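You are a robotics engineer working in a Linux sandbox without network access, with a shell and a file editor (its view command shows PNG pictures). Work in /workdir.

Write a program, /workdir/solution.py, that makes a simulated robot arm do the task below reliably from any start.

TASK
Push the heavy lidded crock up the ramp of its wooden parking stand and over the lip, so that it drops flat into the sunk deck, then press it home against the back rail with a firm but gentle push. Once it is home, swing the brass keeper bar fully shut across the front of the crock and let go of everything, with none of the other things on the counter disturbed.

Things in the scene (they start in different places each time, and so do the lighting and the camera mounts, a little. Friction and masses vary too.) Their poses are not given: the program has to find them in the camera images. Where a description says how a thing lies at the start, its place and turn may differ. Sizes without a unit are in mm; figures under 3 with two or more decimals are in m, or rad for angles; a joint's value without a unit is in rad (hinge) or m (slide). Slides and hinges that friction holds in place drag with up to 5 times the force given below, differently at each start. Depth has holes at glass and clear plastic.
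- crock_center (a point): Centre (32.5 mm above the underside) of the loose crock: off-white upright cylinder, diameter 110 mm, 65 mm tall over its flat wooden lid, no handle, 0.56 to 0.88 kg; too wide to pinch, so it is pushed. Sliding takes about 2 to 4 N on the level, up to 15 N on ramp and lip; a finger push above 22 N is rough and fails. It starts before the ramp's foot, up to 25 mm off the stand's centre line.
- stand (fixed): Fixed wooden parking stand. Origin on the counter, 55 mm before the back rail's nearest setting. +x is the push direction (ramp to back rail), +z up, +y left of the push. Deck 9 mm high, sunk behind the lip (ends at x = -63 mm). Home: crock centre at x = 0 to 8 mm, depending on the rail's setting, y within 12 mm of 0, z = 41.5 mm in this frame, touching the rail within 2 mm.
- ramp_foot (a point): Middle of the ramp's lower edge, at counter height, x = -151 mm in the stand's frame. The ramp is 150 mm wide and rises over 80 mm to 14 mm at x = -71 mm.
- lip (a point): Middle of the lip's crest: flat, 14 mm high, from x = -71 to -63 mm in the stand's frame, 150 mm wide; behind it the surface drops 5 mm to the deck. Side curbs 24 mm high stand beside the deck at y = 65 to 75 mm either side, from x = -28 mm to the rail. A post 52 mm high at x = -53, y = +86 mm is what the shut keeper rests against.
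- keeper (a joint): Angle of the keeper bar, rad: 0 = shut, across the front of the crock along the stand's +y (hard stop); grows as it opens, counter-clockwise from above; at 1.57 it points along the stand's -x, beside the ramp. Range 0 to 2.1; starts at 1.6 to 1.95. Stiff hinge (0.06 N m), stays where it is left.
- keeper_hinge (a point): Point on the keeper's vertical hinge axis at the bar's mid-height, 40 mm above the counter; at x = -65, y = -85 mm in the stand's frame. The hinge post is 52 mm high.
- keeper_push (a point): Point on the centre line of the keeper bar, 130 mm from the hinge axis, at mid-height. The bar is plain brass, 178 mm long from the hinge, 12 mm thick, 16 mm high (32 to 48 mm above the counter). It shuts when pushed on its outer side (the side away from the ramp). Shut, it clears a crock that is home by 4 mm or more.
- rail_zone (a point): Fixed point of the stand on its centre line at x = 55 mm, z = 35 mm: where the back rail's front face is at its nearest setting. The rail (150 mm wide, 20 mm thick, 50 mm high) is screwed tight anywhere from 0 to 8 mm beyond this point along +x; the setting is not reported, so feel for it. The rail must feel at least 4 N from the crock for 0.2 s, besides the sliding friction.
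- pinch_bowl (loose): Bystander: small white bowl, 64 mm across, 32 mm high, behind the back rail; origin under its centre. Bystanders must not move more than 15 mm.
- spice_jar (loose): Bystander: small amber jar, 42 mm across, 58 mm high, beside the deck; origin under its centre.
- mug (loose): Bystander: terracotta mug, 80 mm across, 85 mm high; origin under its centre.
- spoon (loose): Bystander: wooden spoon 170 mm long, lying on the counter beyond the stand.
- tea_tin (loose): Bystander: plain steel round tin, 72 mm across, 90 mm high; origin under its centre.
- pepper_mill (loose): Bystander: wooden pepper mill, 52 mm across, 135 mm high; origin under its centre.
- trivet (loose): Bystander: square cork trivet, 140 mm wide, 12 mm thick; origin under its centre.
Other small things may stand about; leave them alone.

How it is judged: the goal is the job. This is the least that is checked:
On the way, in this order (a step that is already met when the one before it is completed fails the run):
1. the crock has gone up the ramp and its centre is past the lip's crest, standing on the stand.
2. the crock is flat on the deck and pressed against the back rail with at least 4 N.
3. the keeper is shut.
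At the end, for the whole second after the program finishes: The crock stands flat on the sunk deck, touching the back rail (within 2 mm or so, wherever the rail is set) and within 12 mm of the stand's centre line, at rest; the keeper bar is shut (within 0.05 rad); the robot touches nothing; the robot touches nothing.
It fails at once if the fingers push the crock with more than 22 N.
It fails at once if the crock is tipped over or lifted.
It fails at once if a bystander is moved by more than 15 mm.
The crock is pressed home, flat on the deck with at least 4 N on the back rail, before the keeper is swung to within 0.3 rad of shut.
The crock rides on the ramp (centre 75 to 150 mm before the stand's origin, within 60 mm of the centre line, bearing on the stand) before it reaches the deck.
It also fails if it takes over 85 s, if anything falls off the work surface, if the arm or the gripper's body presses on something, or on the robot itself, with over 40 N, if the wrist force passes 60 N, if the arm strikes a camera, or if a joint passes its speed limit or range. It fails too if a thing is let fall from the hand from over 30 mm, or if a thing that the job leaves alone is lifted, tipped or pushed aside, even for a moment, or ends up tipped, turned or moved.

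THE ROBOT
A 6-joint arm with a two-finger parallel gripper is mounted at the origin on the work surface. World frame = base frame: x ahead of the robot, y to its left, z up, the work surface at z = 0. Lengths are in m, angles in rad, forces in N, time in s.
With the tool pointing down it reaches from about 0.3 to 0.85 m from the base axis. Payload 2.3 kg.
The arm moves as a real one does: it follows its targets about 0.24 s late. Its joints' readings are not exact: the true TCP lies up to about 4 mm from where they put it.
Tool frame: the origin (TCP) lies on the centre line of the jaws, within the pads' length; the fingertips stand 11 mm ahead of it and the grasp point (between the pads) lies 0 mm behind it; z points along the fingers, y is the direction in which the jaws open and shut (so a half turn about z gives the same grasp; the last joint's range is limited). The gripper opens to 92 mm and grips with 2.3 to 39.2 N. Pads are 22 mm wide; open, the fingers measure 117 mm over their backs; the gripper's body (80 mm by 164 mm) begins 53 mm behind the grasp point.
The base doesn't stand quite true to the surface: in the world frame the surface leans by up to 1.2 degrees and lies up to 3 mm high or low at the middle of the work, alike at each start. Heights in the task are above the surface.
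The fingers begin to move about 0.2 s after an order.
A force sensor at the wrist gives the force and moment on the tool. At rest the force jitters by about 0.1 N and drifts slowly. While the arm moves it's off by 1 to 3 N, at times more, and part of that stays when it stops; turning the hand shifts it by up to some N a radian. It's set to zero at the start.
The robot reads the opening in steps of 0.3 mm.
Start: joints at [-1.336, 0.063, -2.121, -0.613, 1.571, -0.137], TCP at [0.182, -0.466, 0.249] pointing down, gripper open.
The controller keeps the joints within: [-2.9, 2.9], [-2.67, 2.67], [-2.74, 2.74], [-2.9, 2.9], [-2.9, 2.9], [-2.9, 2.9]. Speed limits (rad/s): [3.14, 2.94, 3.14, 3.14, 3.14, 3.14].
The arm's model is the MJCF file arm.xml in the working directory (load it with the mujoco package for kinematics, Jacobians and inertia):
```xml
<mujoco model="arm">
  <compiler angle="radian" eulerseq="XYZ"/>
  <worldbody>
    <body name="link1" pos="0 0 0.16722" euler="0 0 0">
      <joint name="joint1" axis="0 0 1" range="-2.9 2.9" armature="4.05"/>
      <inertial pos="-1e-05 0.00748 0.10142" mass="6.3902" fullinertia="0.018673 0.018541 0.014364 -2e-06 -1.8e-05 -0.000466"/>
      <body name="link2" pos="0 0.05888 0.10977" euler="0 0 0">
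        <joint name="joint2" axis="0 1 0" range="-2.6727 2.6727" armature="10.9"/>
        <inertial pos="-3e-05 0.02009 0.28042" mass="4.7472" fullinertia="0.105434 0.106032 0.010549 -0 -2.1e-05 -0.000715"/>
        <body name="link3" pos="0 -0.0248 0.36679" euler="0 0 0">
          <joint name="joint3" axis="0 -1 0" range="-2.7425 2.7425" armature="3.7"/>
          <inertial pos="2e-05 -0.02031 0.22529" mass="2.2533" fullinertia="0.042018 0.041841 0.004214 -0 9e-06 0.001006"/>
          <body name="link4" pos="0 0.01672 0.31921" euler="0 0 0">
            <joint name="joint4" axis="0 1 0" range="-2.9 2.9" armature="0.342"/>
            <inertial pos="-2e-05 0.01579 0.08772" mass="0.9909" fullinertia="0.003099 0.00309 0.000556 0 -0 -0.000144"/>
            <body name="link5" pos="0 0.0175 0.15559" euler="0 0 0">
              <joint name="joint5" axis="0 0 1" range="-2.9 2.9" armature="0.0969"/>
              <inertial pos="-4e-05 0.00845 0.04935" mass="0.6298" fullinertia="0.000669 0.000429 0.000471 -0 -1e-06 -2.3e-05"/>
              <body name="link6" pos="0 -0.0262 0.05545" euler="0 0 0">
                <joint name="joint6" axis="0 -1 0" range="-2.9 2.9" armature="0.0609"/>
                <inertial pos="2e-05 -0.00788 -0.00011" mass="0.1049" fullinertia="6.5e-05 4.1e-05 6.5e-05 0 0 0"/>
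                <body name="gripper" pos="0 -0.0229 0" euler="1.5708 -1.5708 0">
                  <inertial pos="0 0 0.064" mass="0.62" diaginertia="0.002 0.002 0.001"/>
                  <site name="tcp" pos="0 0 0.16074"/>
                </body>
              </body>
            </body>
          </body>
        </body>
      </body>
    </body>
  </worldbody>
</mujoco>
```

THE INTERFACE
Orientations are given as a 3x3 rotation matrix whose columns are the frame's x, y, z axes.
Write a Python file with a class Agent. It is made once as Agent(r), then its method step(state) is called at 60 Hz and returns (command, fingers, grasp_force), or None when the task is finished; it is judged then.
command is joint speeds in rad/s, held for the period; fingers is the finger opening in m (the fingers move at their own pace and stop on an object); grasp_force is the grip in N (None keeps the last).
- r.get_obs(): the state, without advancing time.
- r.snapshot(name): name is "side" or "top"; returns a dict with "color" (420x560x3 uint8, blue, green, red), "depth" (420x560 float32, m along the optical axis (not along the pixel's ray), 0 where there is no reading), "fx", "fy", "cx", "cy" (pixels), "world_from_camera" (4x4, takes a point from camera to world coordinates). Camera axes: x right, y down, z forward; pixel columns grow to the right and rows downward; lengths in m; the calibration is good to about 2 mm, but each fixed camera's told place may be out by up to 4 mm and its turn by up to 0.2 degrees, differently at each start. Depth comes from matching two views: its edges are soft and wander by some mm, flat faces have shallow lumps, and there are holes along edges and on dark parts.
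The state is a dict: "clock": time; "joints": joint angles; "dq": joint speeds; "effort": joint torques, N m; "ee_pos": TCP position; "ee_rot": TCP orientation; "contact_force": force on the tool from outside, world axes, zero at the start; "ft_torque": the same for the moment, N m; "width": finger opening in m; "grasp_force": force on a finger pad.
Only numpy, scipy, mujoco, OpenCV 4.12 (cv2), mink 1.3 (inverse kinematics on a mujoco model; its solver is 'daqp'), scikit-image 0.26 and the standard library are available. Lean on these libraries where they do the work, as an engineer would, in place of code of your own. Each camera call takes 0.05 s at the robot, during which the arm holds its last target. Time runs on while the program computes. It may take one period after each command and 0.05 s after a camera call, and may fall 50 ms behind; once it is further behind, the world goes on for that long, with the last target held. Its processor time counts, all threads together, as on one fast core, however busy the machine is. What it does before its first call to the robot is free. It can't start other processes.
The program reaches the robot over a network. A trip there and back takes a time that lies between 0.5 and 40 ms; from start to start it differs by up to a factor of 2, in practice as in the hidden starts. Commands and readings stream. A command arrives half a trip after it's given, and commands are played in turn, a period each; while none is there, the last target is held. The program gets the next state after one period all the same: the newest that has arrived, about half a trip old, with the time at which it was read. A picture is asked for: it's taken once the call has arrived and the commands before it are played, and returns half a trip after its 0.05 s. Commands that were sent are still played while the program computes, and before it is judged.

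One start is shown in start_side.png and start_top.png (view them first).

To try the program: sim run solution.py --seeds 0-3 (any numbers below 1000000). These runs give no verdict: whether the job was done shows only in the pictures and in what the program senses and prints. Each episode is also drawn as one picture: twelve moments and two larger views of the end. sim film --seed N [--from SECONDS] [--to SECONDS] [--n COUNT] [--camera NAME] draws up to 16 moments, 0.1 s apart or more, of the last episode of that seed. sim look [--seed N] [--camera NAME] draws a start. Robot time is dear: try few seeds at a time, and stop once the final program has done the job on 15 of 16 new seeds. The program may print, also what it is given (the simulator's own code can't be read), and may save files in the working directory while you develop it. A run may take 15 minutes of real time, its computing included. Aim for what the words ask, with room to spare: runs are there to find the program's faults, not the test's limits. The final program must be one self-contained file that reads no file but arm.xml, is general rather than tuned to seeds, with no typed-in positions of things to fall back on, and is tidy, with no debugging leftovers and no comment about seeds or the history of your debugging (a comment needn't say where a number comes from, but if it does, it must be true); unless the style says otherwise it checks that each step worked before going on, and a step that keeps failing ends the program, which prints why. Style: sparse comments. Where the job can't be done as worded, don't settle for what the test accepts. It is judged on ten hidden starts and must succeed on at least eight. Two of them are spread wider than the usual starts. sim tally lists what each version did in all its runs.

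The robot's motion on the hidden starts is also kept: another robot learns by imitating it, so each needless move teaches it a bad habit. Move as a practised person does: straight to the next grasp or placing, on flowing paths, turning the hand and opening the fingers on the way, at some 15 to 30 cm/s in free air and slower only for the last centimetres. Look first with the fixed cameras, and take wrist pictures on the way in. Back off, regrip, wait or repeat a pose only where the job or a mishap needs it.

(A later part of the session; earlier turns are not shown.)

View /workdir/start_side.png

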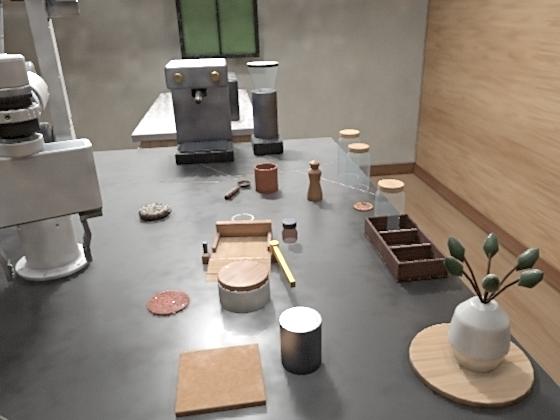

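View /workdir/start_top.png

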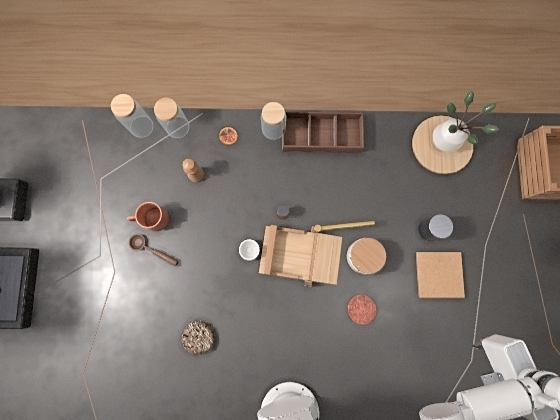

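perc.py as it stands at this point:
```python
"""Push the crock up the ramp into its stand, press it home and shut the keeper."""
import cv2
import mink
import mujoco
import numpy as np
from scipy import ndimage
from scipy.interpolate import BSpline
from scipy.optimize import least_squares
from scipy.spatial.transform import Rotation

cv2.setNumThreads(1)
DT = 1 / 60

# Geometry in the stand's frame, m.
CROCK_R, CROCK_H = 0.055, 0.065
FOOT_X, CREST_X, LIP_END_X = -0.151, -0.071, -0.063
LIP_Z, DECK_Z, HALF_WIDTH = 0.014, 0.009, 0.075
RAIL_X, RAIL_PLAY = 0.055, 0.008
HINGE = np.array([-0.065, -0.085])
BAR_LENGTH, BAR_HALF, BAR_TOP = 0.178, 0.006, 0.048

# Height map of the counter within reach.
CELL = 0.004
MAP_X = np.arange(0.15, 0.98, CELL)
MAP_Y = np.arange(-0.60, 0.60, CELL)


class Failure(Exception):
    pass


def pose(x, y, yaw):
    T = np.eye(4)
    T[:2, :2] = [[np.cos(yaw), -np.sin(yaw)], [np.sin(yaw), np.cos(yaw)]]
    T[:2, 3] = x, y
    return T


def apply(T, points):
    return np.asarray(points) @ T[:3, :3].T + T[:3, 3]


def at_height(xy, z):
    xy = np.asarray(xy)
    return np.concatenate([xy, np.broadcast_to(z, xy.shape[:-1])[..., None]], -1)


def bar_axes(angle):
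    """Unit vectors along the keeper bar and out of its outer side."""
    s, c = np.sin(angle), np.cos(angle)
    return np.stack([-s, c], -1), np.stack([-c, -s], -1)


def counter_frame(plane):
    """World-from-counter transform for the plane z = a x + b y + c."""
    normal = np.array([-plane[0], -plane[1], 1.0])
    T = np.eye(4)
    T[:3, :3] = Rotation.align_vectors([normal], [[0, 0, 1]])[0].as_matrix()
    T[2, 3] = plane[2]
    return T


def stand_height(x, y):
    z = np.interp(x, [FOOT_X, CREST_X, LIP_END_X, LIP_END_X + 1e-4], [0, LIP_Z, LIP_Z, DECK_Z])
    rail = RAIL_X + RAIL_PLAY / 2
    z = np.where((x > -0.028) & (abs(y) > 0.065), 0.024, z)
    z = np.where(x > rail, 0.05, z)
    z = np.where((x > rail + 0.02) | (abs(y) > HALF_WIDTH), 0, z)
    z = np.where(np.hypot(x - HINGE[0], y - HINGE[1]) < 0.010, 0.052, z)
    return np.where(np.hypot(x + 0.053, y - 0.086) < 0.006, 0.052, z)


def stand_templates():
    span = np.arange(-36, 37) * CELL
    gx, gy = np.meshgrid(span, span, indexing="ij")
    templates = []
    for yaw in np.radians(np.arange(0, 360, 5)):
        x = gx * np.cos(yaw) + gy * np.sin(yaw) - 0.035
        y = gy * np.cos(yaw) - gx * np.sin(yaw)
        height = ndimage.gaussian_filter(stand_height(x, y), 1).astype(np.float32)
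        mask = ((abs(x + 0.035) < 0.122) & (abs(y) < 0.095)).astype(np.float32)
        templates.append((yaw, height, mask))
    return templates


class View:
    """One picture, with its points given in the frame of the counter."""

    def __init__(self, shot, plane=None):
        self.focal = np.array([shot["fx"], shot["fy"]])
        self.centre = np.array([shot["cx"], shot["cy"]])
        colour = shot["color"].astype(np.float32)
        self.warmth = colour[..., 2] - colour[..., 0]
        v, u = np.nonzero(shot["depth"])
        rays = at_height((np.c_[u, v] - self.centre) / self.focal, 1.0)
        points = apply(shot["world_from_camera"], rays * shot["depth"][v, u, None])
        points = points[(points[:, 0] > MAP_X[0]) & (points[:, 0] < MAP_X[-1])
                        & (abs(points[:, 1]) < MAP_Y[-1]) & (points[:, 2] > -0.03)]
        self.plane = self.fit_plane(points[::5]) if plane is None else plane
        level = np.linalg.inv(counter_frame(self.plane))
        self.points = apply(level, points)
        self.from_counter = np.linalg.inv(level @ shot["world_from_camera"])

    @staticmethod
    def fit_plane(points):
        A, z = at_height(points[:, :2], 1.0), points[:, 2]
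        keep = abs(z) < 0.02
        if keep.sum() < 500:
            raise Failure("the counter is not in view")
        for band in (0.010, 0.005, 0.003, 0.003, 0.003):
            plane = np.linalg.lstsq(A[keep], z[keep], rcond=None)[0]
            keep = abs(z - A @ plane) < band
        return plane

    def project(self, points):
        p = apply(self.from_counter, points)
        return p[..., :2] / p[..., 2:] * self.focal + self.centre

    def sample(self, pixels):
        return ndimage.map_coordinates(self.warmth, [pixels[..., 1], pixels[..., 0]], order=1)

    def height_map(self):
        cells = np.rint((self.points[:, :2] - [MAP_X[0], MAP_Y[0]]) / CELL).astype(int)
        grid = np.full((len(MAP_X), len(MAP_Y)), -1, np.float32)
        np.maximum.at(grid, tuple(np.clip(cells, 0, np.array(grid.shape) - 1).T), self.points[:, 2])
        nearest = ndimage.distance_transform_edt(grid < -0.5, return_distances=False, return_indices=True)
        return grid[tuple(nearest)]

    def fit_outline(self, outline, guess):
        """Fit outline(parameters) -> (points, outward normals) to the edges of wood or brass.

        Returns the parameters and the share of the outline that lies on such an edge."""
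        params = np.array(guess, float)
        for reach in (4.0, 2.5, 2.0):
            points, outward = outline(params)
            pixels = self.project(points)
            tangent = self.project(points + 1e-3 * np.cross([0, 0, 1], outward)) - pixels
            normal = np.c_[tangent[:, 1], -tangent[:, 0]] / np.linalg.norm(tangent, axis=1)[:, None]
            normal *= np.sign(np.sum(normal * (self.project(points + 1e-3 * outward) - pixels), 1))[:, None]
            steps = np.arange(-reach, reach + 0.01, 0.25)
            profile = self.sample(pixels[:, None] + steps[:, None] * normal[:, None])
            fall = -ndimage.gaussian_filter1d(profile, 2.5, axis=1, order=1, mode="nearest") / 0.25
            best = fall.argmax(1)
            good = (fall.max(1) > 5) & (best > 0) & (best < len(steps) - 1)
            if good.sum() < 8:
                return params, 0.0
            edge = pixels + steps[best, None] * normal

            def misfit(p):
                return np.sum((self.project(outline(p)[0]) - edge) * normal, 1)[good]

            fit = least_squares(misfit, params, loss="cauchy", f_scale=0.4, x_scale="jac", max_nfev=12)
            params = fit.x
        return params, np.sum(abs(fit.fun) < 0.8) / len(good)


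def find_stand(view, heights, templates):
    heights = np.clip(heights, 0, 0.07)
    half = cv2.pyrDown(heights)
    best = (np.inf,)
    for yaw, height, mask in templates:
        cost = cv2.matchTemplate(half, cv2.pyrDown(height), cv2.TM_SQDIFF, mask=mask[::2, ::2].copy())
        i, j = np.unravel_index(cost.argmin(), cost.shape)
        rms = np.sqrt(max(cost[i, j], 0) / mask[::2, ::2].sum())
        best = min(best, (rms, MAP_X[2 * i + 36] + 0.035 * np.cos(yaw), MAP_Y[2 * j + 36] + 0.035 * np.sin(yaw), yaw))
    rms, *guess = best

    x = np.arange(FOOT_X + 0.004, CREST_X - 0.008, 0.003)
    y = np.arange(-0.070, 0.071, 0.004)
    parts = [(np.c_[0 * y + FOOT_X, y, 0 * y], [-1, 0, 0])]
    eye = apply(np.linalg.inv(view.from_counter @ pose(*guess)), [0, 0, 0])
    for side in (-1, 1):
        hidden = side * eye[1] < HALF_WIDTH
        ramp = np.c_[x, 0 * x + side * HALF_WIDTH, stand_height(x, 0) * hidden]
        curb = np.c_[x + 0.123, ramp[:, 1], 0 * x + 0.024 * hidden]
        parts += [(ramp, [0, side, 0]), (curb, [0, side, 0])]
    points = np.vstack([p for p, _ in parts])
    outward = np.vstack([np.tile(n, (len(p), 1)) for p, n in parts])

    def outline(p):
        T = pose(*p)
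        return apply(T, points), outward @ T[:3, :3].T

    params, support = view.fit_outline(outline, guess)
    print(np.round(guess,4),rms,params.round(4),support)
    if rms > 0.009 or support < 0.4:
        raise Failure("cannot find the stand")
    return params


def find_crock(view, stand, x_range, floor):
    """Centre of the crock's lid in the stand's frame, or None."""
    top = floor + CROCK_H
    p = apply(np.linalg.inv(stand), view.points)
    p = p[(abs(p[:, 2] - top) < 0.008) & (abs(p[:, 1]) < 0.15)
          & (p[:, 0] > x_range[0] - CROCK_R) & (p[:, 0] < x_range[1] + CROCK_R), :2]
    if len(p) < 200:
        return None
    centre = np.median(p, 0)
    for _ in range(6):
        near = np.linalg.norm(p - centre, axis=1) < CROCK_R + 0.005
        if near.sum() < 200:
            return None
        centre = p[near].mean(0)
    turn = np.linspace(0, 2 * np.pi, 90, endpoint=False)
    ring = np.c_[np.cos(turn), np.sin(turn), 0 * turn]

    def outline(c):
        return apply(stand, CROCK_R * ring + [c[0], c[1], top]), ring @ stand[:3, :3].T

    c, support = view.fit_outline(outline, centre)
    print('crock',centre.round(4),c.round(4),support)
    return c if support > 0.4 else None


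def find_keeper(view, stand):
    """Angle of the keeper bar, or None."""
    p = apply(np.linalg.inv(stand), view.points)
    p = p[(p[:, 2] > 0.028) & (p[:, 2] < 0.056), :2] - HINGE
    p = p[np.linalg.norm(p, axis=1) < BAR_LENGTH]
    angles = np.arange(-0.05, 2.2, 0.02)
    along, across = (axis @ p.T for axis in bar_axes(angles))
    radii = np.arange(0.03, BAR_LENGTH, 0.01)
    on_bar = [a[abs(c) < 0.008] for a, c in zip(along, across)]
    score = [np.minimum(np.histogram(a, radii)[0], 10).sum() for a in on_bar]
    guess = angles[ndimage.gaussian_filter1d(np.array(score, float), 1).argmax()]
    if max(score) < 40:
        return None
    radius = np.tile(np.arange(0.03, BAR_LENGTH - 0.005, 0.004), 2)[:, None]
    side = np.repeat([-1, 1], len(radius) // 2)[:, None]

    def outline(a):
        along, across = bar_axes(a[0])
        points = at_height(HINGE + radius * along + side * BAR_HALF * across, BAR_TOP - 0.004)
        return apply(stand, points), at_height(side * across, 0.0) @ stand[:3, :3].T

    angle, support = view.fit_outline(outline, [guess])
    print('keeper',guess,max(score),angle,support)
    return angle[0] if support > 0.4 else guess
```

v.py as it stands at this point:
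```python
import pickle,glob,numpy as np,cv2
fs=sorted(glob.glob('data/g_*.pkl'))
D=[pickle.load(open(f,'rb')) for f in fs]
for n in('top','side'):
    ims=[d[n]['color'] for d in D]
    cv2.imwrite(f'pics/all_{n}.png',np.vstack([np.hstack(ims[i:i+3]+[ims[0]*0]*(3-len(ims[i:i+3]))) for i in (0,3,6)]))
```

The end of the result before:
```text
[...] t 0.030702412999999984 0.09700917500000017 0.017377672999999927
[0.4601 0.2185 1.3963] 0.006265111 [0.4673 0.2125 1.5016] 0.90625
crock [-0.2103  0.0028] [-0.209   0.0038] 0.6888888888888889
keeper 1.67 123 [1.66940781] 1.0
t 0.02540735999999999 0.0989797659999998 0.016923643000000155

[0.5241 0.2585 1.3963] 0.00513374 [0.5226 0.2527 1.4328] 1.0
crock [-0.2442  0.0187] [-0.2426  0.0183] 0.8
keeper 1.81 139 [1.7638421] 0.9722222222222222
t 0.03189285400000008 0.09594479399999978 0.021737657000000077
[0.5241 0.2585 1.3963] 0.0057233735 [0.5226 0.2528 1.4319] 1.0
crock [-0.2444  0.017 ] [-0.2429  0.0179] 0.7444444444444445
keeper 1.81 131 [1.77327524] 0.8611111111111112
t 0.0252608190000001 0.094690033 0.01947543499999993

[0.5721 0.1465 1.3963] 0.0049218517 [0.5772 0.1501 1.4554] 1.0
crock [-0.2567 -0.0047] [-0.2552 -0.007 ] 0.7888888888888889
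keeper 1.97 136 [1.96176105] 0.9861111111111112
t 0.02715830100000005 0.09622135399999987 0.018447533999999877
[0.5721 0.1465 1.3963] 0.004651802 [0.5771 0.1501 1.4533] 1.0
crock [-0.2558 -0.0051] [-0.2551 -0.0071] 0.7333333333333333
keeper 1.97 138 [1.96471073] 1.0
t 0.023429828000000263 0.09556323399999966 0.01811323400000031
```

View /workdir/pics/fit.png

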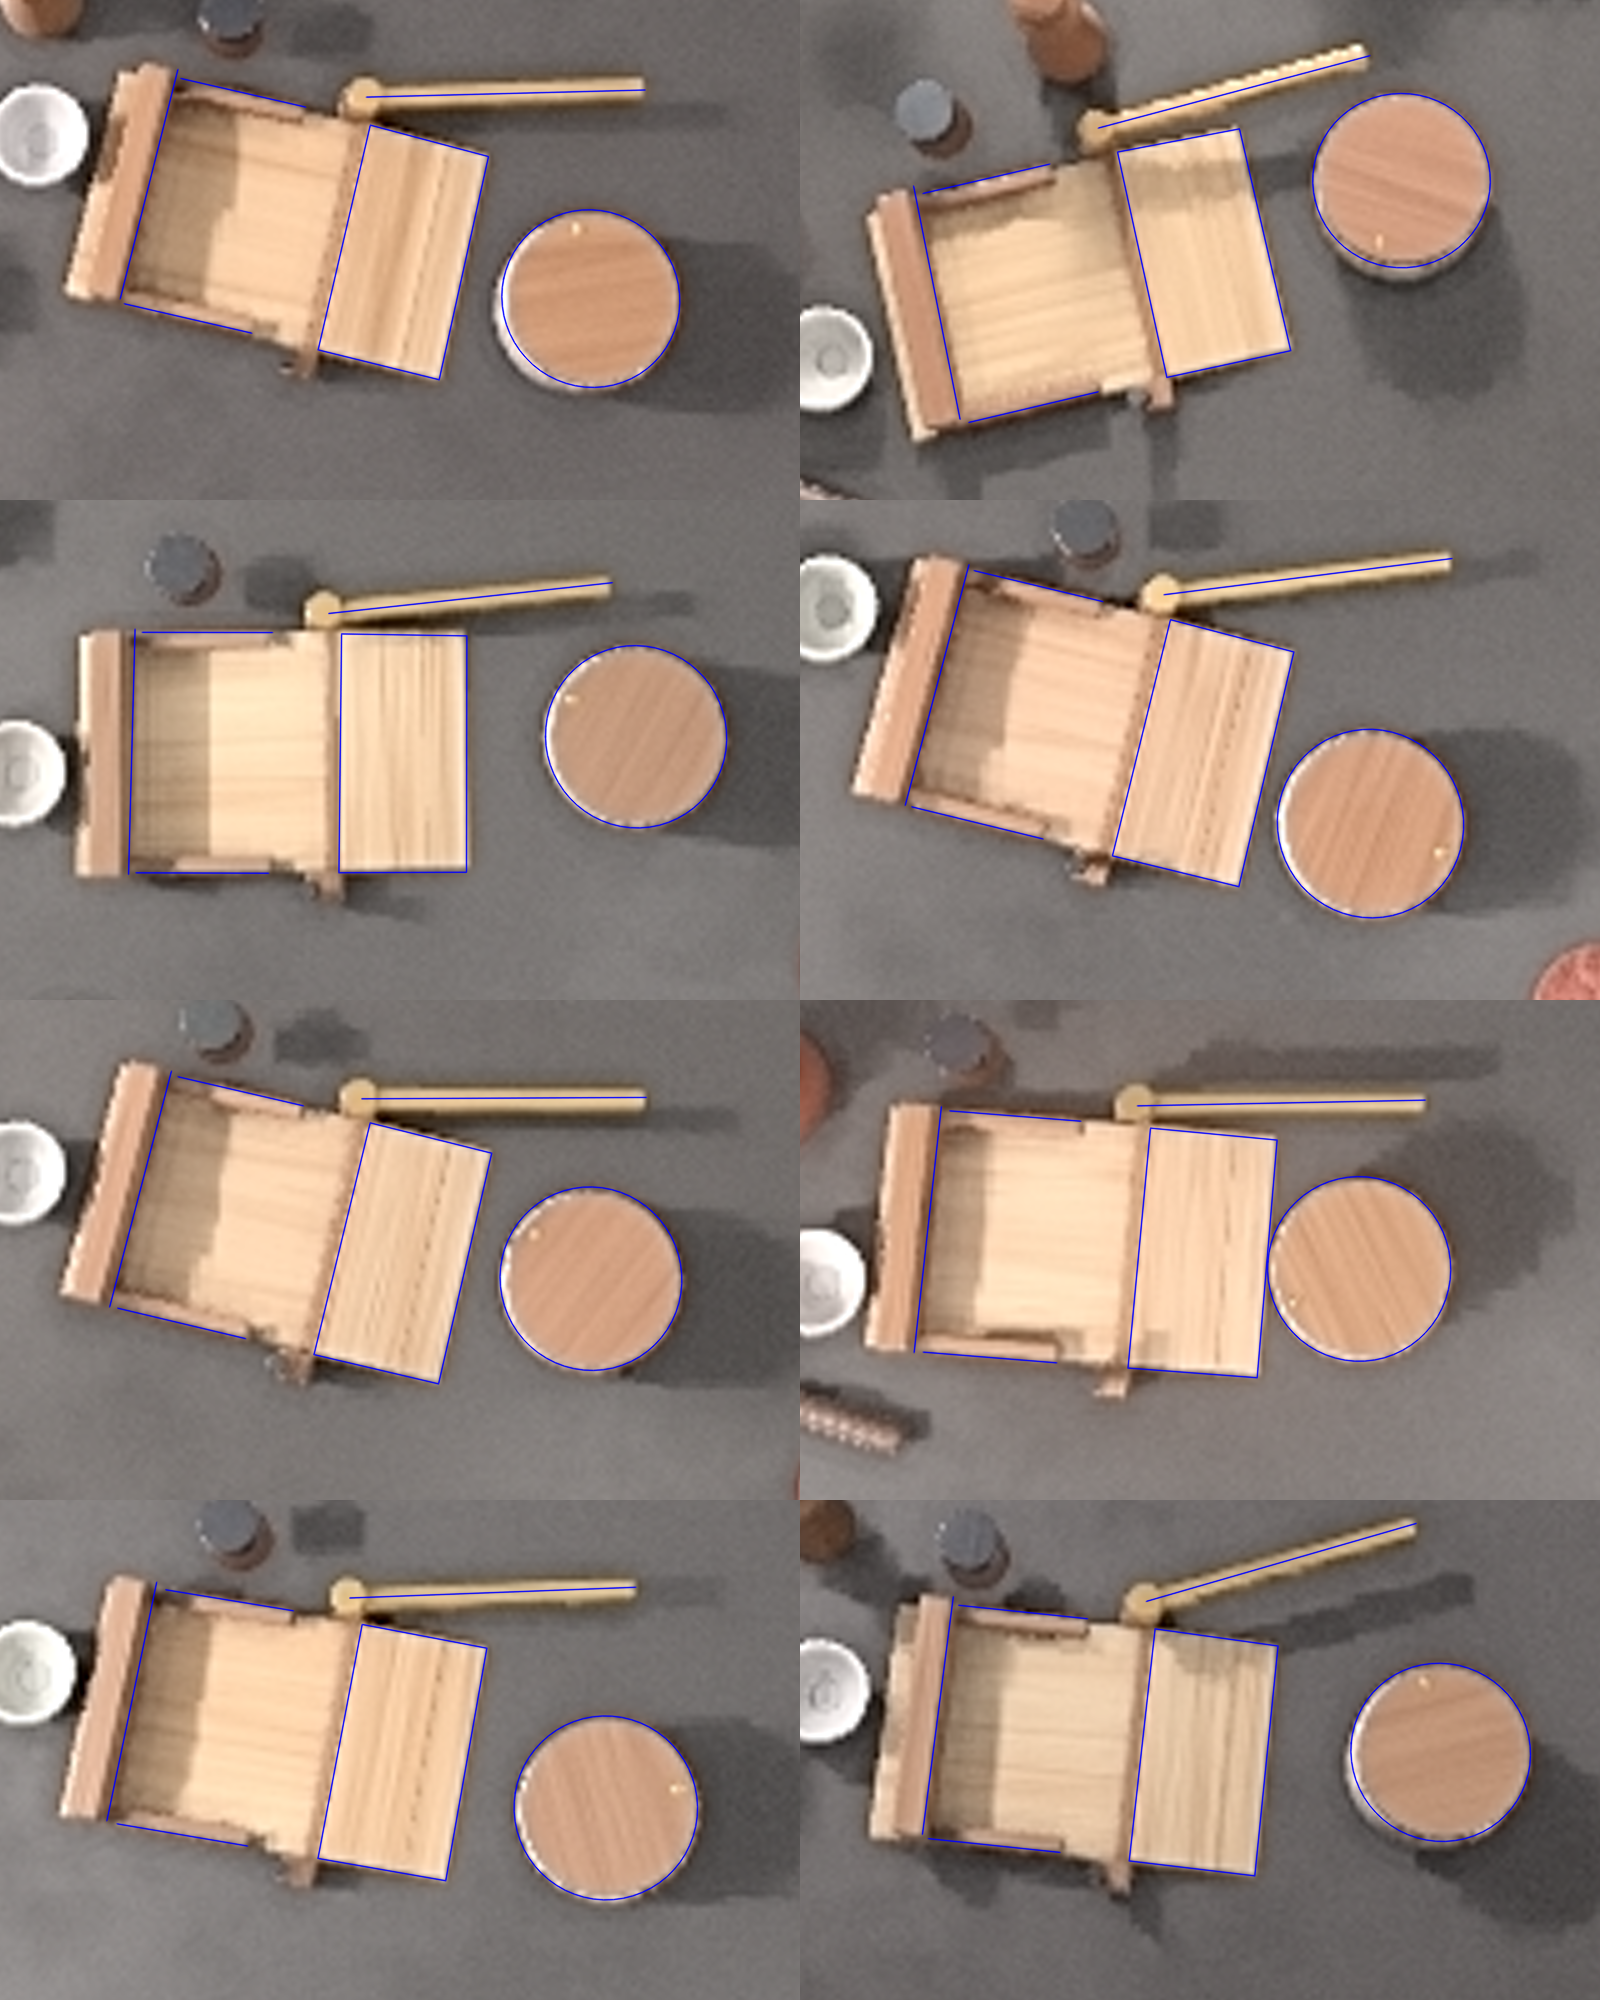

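```bash
cd /workdir; python - <<'E'
s=open('perc.py').read()
s=s.replace("    print(np.round(guess,4),rms,params.round(4),support)\n","").replace("    print('crock',centre.round(4),c.round(4),support)\n","").replace("    print('keeper',guess,max(score),angle,support)\n","")
s=s.replace("return apply(stand, CROCK_R * ring + [c[0], c[1], top])","return apply(stand, c[2] * ring + [c[0], c[1], top])")
s=s.replace("""view.fit_outline(outline, centre)
    return c if support > 0.4 else None""","""view.fit_outline(outline, [*centre, CROCK_R - 0.001])
    return c[:2] if support > 0.4 and abs(c[2] - CROCK_R) < 0.005 else None""")
a=s.index("def stand_templates");b=s.index("class View")
s=s[:a]+'''class StandModel:
    """Blurred height of the stand, for matching against depth."""
    STEP, SPAN, MIDDLE, HALF = 0.002, 0.2, -0.035, (0.122, 0.095)

    def __init__(self):
        axis = np.arange(-self.SPAN, self.SPAN, self.STEP)
        self.grid = ndimage.gaussian_filter(stand_height(*np.meshgrid(axis, axis, indexing="ij")), 2)
        axis = np.arange(-18, 19) * CELL
        cells = at_height(np.stack(np.meshgrid(axis, axis, indexing="ij"), -1), 0.0)
        self.templates = []
        for yaw in np.radians(np.arange(0, 360, 5)):
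            p = apply(pose(self.MIDDLE, 0, -yaw), cells)
            self.templates.append((yaw, self.height(p).astype(np.float32), self.covers(p).astype(np.float32)))

    def height(self, p):
        return ndimage.map_coordinates(self.grid, np.moveaxis(p[..., :2] + self.SPAN, -1, 0) / self.STEP, order=1)

    def covers(self, p):
        return (abs(p[..., 0] - self.MIDDLE) < self.HALF[0]) & (abs(p[..., 1]) < self.HALF[1])

    def match(self, view):
        """Rough x, y and yaw of the stand."""
        heights = np.clip(view.heights, 0, 0.07)
        found = []
        for yaw, height, mask in self.templates:
            cost = cv2.matchTemplate(heights, height, cv2.TM_SQDIFF, mask=mask) / mask.sum()
            i, j = np.unravel_index(cost.argmin(), cost.shape)
            middle = pose(MAP_X[i + len(mask) // 2], MAP_Y[j + len(mask) // 2], yaw)
            found.append((cost[i, j], *apply(middle, [-self.MIDDLE, 0, 0])[:2], yaw))
        guess = min(found)[1:]
        near = view.points[self.covers(apply(np.linalg.inv(pose(*guess)), view.points))]
        return least_squares(lambda p: self.height(apply(np.linalg.inv(pose(*p)), near)) - near[:, 2], guess,
                             loss="soft_l1", f_scale=0.005, x_scale=[0.01, 0.01, 0.1], max_nfev=15).x


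'''+s[b:]
s=s.replace("CELL = 0.004","CELL = 0.008")
s=s.replace('''    def height_map(self):
        cells = np.rint((self.points[:, :2] - [MAP_X[0], MAP_Y[0]]) / CELL).astype(int)
        grid = np.full((len(MAP_X), len(MAP_Y)), -1, np.float32)
        np.maximum.at(grid, tuple(np.clip(cells, 0, np.array(grid.shape) - 1).T), self.points[:, 2])
        nearest = ndimage.distance_transform_edt(grid < -0.5, return_distances=False, return_indices=True)
        return grid[tuple(nearest)]
''','''    @cached_property
    def heights(self):
        bins = [np.append(axis, axis[-1] + CELL) - CELL / 2 for axis in (MAP_X, MAP_Y)]
        x, y, z = self.points.T
        count = np.histogram2d(x, y, bins)[0]
        return (np.histogram2d(x, y, bins, weights=z)[0] / np.maximum(count, 1)).astype(np.float32)
''')
s=s.replace("import cv2\n","from functools import cached_property\n\nimport cv2\n")
a=s.index("def find_stand");b=s.index("    x = np.arange(FOOT_X + 0.004")
s=s[:a]+"def find_stand(view, model):\n    guess = model.match(view)\n"+s[b:]
s=s.replace("if rms > 0.009 or support < 0.4:","if support < 0.5:")
s=s.replace("if len(p) < 200:\n        return None\n    centre = np.median(p, 0)","if len(p) < 200:\n        return None\n    centre = np.median(p, 0)")
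open('perc.py','w').write(s)
E
cat > tp2.py <<'E'
import pickle,glob,time,sys
from perc import *
fs=sorted(glob.glob('data/g_*.pkl'));M=StandModel()
for f in fs:
  d=pickle.load(open(f,'rb'))
  for n in ('top','top2'):
    t=time.process_time();v=View(d[n]);s=find_stand(v,M);S=pose(*s)
    c=find_crock(v,S,(-.35,-.19),0);a=find_keeper(v,S);t=time.process_time()-t
    w=View(d[n.replace('top','side')])
    print(s.round(4),(M.match(v)-s).round(4),c.round(4),round(a,3),round(t,3),'side',(find_crock(w,S,(-.35,-.19),0)-c).round(4) if find_crock(w,S,(-.35,-.19),0) is not None else None)
E
OMP_NUM_THREADS=1 python tp2.py
cat > motion.py <<'E'


# Hand poses are 6-vectors in the stand's frame: TCP position and the rotation vector from TOOL_DOWN.
TOOL_DOWN = np.diag([-1.0, 1.0, -1.0])
TIP, PAD_HALF, FINGER_THICK = 0.011, 0.011, 0.0125
BODY_HALF, BODY_BACK = np.array([0.040, 0.082]), 0.053
LEAN = np.radians(15)  # more than the ramp's slope, so that only the fingertips touch the crock
TIP_AHEAD = TIP * np.sin(LEAN) + PAD_HALF * np.cos(LEAN)
TIP_BELOW = TIP * np.cos(LEAN) - PAD_HALF * np.sin(LEAN)
FORK = 0.050  # finger opening that cradles the crock
PUSH_HEIGHT = 0.019  # above the crock's underside
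SWEEP_Z, HOP_Z = 0.038, 0.095
FREE_SPEED, PUSH_SPEED, FEEL_SPEED, ACCEL = 0.28, 0.07, 0.006, 0.7
PRESS_FORCE, JAM_FORCE, STOP_FORCE = 12.0, 18.0, 6.0
GRIP = 35.0
ROOM = 0.03


def hand_pose(position, yaw=0.0):
    position = np.asarray(position, float)
    yaw = np.broadcast_to(yaw, position.shape[:-1])
    turn = Rotation.from_euler("yz", np.stack([0 * yaw - LEAN, yaw], -1))
    return np.concatenate([position, turn.as_rotvec()], -1)


def curve(*controls):
    degree = min(3, len(controls) - 1)
    knots = np.r_[[0] * degree, np.linspace(0, 1, len(controls) - degree + 1), [1] * degree]
    return BSpline(knots, np.array(controls), degree)(np.linspace(0, 1, 120))


def shifted(hand, x=0.0, y=0.0, z=0.0):
    return hand + [x, y, z, 0, 0, 0]


def clearance(path, opening, obstacles):
    """Least gap between the hand along a path and the tops of the obstacles."""
    path = path[::4]
    axes = Rotation.from_rotvec(path[:, 3:]).as_matrix()
    p = (obstacles - path[:, None, :3]) @ axes
    gaps = [1.0]
    for half, bottom in (([PAD_HALF, opening / 2 + FINGER_THICK], -TIP), (BODY_HALF, BODY_BACK)):
        outside = np.concatenate([abs(p[..., :2]) - half, bottom - p[..., 2:]], -1)
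        gaps.append(np.linalg.norm(np.maximum(outside, 0), axis=-1).min(initial=1.0))
    return min(gaps)


def roomiest(options, opening, obstacles):
    """The first option (path, ...) with ample room, or else the one with the most."""
    best, most = None, 0.004
    for option in options:
        room = clearance(option[0], opening, obstacles)
        if room > most:
            best, most = option, room
        if room > ROOM:
            break
    if best is None:
        raise Failure("no room for the hand between the things on the counter")
    return best


def pushing_poses(x, y):
    """Hand poses that keep the fingertips on one spot of a crock centred at x, y."""
    slope = LIP_Z / (CREST_X - FOOT_X)
    reach = np.sqrt(CROCK_R ** 2 - (FORK / 2) ** 2)
    stations = [FOOT_X - CROCK_R, FOOT_X + CROCK_R, CREST_X - 0.010, LIP_END_X + 0.005, LIP_END_X + CROCK_R - 0.012,
                LIP_END_X + CROCK_R]
    rear = np.interp(x, stations, [0, 0, 0.003, LIP_Z + 0.002, LIP_Z, DECK_Z])
    tilt = np.interp(x, stations, [0, slope, slope, -0.05, -0.04, 0])
    tips = np.c_[x - reach - PUSH_HEIGHT * tilt, y, rear + PUSH_HEIGHT]
    return hand_pose(tips + [-TIP_AHEAD, 0, TIP_BELOW])


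def sweeping_poses(angle, radius, yaw):
    """Hand poses that put the shut fingers against the bar's outer side."""
    along, outward = bar_axes(angle)
    skew = angle - yaw
    finger = np.hypot(TIP_AHEAD * np.cos(skew), FINGER_THICK * np.sin(skew))
    return hand_pose(at_height(HINGE + radius * along + (BAR_HALF + finger)[:, None] * outward, SWEEP_Z), yaw)


class Agent:
    def __init__(self, r):
        self.robot = r
        self.model = StandModel()
        self.arm = mink.Configuration(mujoco.MjModel.from_xml_path("arm.xml"))
        self.task = mink.FrameTask("tcp", "site", position_cost=1.0, orientation_cost=0.3)
        self.limits = [mink.ConfigurationLimit(self.arm.model),
                       mink.VelocityLimit(self.arm.model, {f"joint{i}": 2.0 for i in range(1, 7)})]
        self.state = r.get_obs()
        self.arm.update(self.state["joints"])
        self.opening = self.state["width"]
        self.raw_force = np.zeros(3)
        self.bias = np.zeros(3)
        self.job = self.run()

    def step(self, state):
        self.state = state
        self.raw_force += 0.4 * (state["contact_force"] - self.raw_force)
        return next(self.job, None)

    @property
    def force(self):
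        """Force of the hand on its surroundings, in the stand's frame."""
        return (self.bias - self.raw_force) @ self.frame[:3, :3]

    @property
    def tcp(self):
        return (self.state["ee_pos"] - self.frame[:3, 3]) @ self.frame[:3, :3]

    def command(self, hand):
        self.hand = hand
        T = np.eye(4)
        T[:3, :3], T[:3, 3] = Rotation.from_rotvec(hand[3:]).as_matrix() @ TOOL_DOWN, hand[:3]
        self.task.set_target(mink.SE3.from_matrix(self.frame @ T))
        speeds = mink.solve_ik(self.arm, [self.task], DT, "daqp", damping=1e-6, limits=self.limits)
        self.arm.integrate_inplace(speeds, DT)
        return speeds, self.opening, GRIP

    def hold(self, seconds):
        for _ in range(round(seconds / DT)):
            yield self.command(self.hand)

    def follow(self, path, speed, end_speed=0.0):
        """Commands along a path, within a speed limit for each of its points."""
        steps = np.diff(path, axis=0) * [1, 1, 1, 0.15, 0.15, 0.15]
        length = np.maximum(np.linalg.norm(steps, axis=1), 1e-9)
        s = np.r_[0, np.cumsum(length)]
        grid = np.linspace(0, s[-1], max(int(s[-1] / 0.001), 5))
        path = ndimage.gaussian_filter1d(interp1d(s, path, axis=0)(grid), 1e-3, axis=0)
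        bend = np.linalg.norm(ndimage.gaussian_filter1d(np.gradient(path[:, :3], grid, axis=0), 3, axis=0, order=1), axis=1) / grid[1]
        limit = np.minimum(np.interp(grid, s, np.broadcast_to(speed, s.shape)) ** 2, ACCEL / (bend + 1e-6))
        limit[-1] = end_speed ** 2
        limit = np.sqrt(np.minimum.accumulate((limit + 2 * ACCEL * grid)[::-1])[::-1] - 2 * ACCEL * grid + 1e-5)
        point, done, v = interp1d(grid, path, axis=0), 0.0, 0.0
        while done < grid[-1]:
            v = min(v + ACCEL * DT, np.interp(done, grid, limit))
            done = min(done + v * DT, grid[-1])
            yield self.command(point(done))

    def run(self):
        try:
            self.survey()
            yield from self.push_crock()
            yield from self.shut_keeper()
            yield from self.withdraw()
        except Failure as reason:
            print("Stopped:", reason)

    def survey(self):
        view = View(self.robot.snapshot("top"))
        self.plane = view.plane
        self.stand = pose(*find_stand(view, self.model))
        self.frame = counter_frame(view.plane) @ self.stand
        self.crock = find_crock(view, self.stand, (-0.35, FOOT_X - CROCK_R), 0)
        self.keeper = find_keeper(view, self.stand)
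        if self.crock is None or self.keeper is None:
            raise Failure("cannot find the crock or the keeper")
        turn = self.frame[:3, :3].T @ self.state["ee_rot"] @ TOOL_DOWN
        self.hand = np.r_[self.tcp, Rotation.from_matrix(turn).as_rotvec()]

        i, j = np.nonzero(view.heights > 0.009)
        p = apply(np.linalg.inv(self.stand), np.c_[MAP_X[i], MAP_Y[j], view.heights[i, j]])
        along, across = (p[:, :2] - HINGE) @ np.array(bar_axes(self.keeper)).T.reshape(2, 2) .T.T if False else [(p[:, :2] - HINGE) @ a for a in bar_axes(self.keeper)]
        known = (self.model.covers(p) | (np.linalg.norm(p[:, :2] - self.crock, axis=1) < CROCK_R + 0.015)
                 | ((abs(across) < 0.02) & (along > -0.025) & (along < BAR_LENGTH + 0.015))
                 | (np.linalg.norm(p[:, :2] - self.tcp[:2], axis=1) < 0.15))
        self.obstacles = p[~known & (np.linalg.norm(p[:, :2] - self.crock, axis=1) < 0.4)]

    def push_crock(self):
        x0, y0 = self.crock
        x = np.arange(x0 - 0.012, -0.008, 0.001)
        push = pushing_poses(x, y0 * smoothstep((-0.09 - x) / (-0.09 - x0)))
        push[:, 2] = ndimage.gaussian_filter1d(push[:, 2], 2, mode="nearest")
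        start = push[0]
        options = ((curve(self.hand, shifted(start, -back, 0, rise), shifted(start, -0.6 * back, 0, 0.004), start),)
                   for back, rise in ((0.06, 0.07), (0.04, 0.12), (0.025, 0.2), (0.012, 0.3)))
        approach, = roomiest(options, FORK, self.obstacles)
        self.opening = FORK
        speed = np.r_[np.full(len(approach), FREE_SPEED), np.interp(x, [x0 + 0.005, x0 + 0.02, -0.035, -0.008], [0.04, PUSH_SPEED, PUSH_SPEED, 0.01])]
        for command in self.follow(np.vstack([approach, push]), speed, FEEL_SPEED):
            if self.tcp[0] < start[0]:
                self.bias += 0.1 * (self.raw_force - self.bias)
            if np.linalg.norm(self.force) > JAM_FORCE:
                raise Failure("jam")
            yield command
        self.mark = 'feel'
        while self.force[0] < 8 and self.hand[0] < -0.035:
            yield self.command(shifted(self.hand, 0.004 * DT))
        self.mark = 'hold'
        yield from self.hold(1.0)

    def shut_keeper(self):
        self.mark = 'keeper'
        angles = np.linspace(self.keeper + 0.16, 0.06, 150)

        def option(radius, yaw):
            sweep = sweeping_poses(angles, radius, yaw * angles / angles[0])
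            first, here = sweep[0], self.hand
            outward = bar_axes(angles[0])[1]
            over = shifted(first, *(0.012 * outward), HOP_Z - SWEEP_Z)
            hop = curve(here, shifted(here, -0.02), shifted(here, -0.035, 0, HOP_Z - here[2]),
                        over, shifted(first, *(0.016 * outward), 0.003), first)
            return np.vstack([hop, sweep]), len(hop)

        path, count = roomiest((option(radius, yaw) for yaw in (0, 0.5, 1.0, 1.5) for radius in (0.13, 0.155, 0.10)), 0, self.obstacles)
        speed = np.r_[np.full(count, FREE_SPEED), np.interp(angles, [0.06, 0.4, self.keeper - 0.3, self.keeper], [0.012, 0.14, 0.14, 0.06])]
        leave = self.hand[0] - 0.015
        for command in self.follow(path, speed, 0.01):
            if self.tcp[0] < leave:
                self.opening = 0.0
            yield command
        self.mark = 'stop'
        while self.force[0] < 6 and self.hand[0] < -0.065:
            yield self.command(shifted(self.hand, 0.008 * DT))
        yield from self.hold(0.4)

    def withdraw(self):
        self.mark = 'away'
        here = self.hand
        yield from self.follow(curve(here, shifted(here, -0.025), shifted(here, -0.05, 0, 0.08)), FREE_SPEED)
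        yield from self.hold(0.3)


def smoothstep(t):
    t = np.clip(t, 0, 1)
    return t * t * (3 - 2 * t)
E
sed -i 's/import BSpline/import BSpline, interp1d/' perc.py
cat > dev_tail.py <<'E'


import pickle, time
_A = Agent
class Agent(_A):
    def __init__(s, r):
        super().__init__(r); s.log = []; s.mark = 'push'; s.shots = {}; s.cpu=[]
    def step(s, st):
        t=time.process_time()
        c = super().step(st)
        s.cpu.append(time.process_time()-t)
        if hasattr(s, 'hand'):
            s.log.append((st['clock'], s.mark, s.hand.copy(), s.tcp, -st['contact_force'] @ s.frame[:3, :3], s.force, st['width'], st['joints'], st['ft_torque']@ s.frame[:3, :3]))
        if c is None:
            for n in ('top', 'side'): s.shots[n] = s.robot.snapshot(n)
            v = View(s.shots['top'], s.plane)
            print('start', s.crock.round(4), round(s.keeper, 3), 'stand', s.stand[:2, 3].round(3), 'end', find_crock(v, s.stand, (-.02, .02), DECK_Z), find_keeper(v, s.stand), 'cpu', np.sort(s.cpu)[::-1][:4].round(3), np.median(s.cpu).round(4))
            name='data/r_%d.pkl' % (s.stand[0, 3] * 1000 // 5 * 1000 + s.stand[1, 3] * 1000 // 5)
            print(name)
            pickle.dump(dict(log=s.log, shots=s.shots, stand=s.stand, plane=s.plane), open(name, 'wb'))
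        return c
E
cat perc.py motion.py dev_tail.py > dev.py; sim run dev.py --seeds 0-1; python -c "import matplotlib"
```

```text
[0.5903 0.1009 1.3583] [ 0.0016 -0.0006 -0.0131] [-0.2297  0.0104] 1.849 0.151 side [-0.016  -0.0056]
[0.5904 0.101  1.3588] [ 0.0016  0.0015 -0.0084] [-0.2298  0.0107] 1.828 0.13 side [-0.0184 -0.0053]
[0.5525 0.2493 1.7842] [0.0001 0.0008 0.0105] [-0.2431 -0.0053] 1.605 0.127 side None
[0.5526 0.2492 1.7834] [-0.0003  0.0028  0.0234] [-0.2429 -0.0054] 1.606 0.134 side None
[0.4231 0.1882 1.5988] [ 0.0005  0.0041 -0.0016] [-0.2554 -0.0067] 1.668 0.13 side None
[0.4231 0.1882 1.6007] [-0.0001  0.0035 -0.003 ] [-0.2555 -0.0064] 1.665 0.133 side None
[0.4893 0.133  1.3278] [ 0.002  -0.0001 -0.0031] [-0.2193  0.0202] 1.923 0.132 side None
[0.4893 0.1329 1.3289] [0.0015 0.0011 0.0179] [-0.2191  0.0203] 1.933 0.13 side None
[0.4683 0.1848 1.3585] [0.0011 0.0037 0.0007] [-0.2294 -0.0066] 1.801 0.136 side None
[0.4683 0.1848 1.3562] [0.0014 0.0025 0.0021] [-0.2294 -0.0073] 1.805 0.135 side None
[0.4672 0.2124 1.5024] [ 0.0017  0.0024 -0.0121] [-0.2114  0.0037] 1.669 0.136 side [-0.0117 -0.0042]
[0.4673 0.2125 1.5018] [ 0.0014  0.0024 -0.0102] [-0.2115  0.0036] 1.669 0.134 side [-0.0097 -0.0065]
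[0.5226 0.2527 1.4327] [ 0.002   0.0038 -0.0119] [-0.2447  0.018 ] 1.763 0.141 side None
[0.5226 0.2528 1.432 ] [0.0019 0.0034 0.0068] [-0.2448  0.0179] 1.773 0.141 side None
[0.5771 0.15   1.4557] [-0.0002 -0.0017  0.0051] [-0.2568 -0.0061] 1.96 0.14 side None
[0.5771 0.15   1.4535] [-0.0003 -0.0021 -0.0034] [-0.2569 -0.0067] 1.964 0.142 side None
seed 0: ran (18.32 s, 0.15 s of it while the program computed)
  peaks (forces smoothed over 0.04 s; joint_speed as a share of its limit): {'wrist_N': 17.92, 'joint_speed': 0.36}
  printed:
    start [-0.2193  0.0202] 1.923 stand [0.489 0.133] end [ 0.00412658 -0.00383632] 0.005702898037393457 cpu [0.177 0.003 0.001 0.001] 0.0
    data/r_97026.pkl
seed 1: ran (17.66 s, 0.15 s of it while the program computed)
  peaks (forces smoothed over 0.04 s; joint_speed as a share of its limit): {'wrist_N': 11.66, 'joint_speed': 0.3}
  printed:
    start [-0.2431 -0.0053] 1.605 stand [0.553 0.249] end [0.00413556 0.00405737] -0.0038182286725705287 cpu [0.177 0.041 0.001 0.001] 0.0
    data/r_110049.pkl
seed 0 drawn, picture: /workdir/pics/film_10_0.png
seed 1 drawn, picture: /workdir/pics/film_10_1.png
2 run
Traceback (most recent call last):
  File "<string>", line 1, in <module>
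    import matplotlib
ModuleNotFoundError: No module named 'matplotlib'
```

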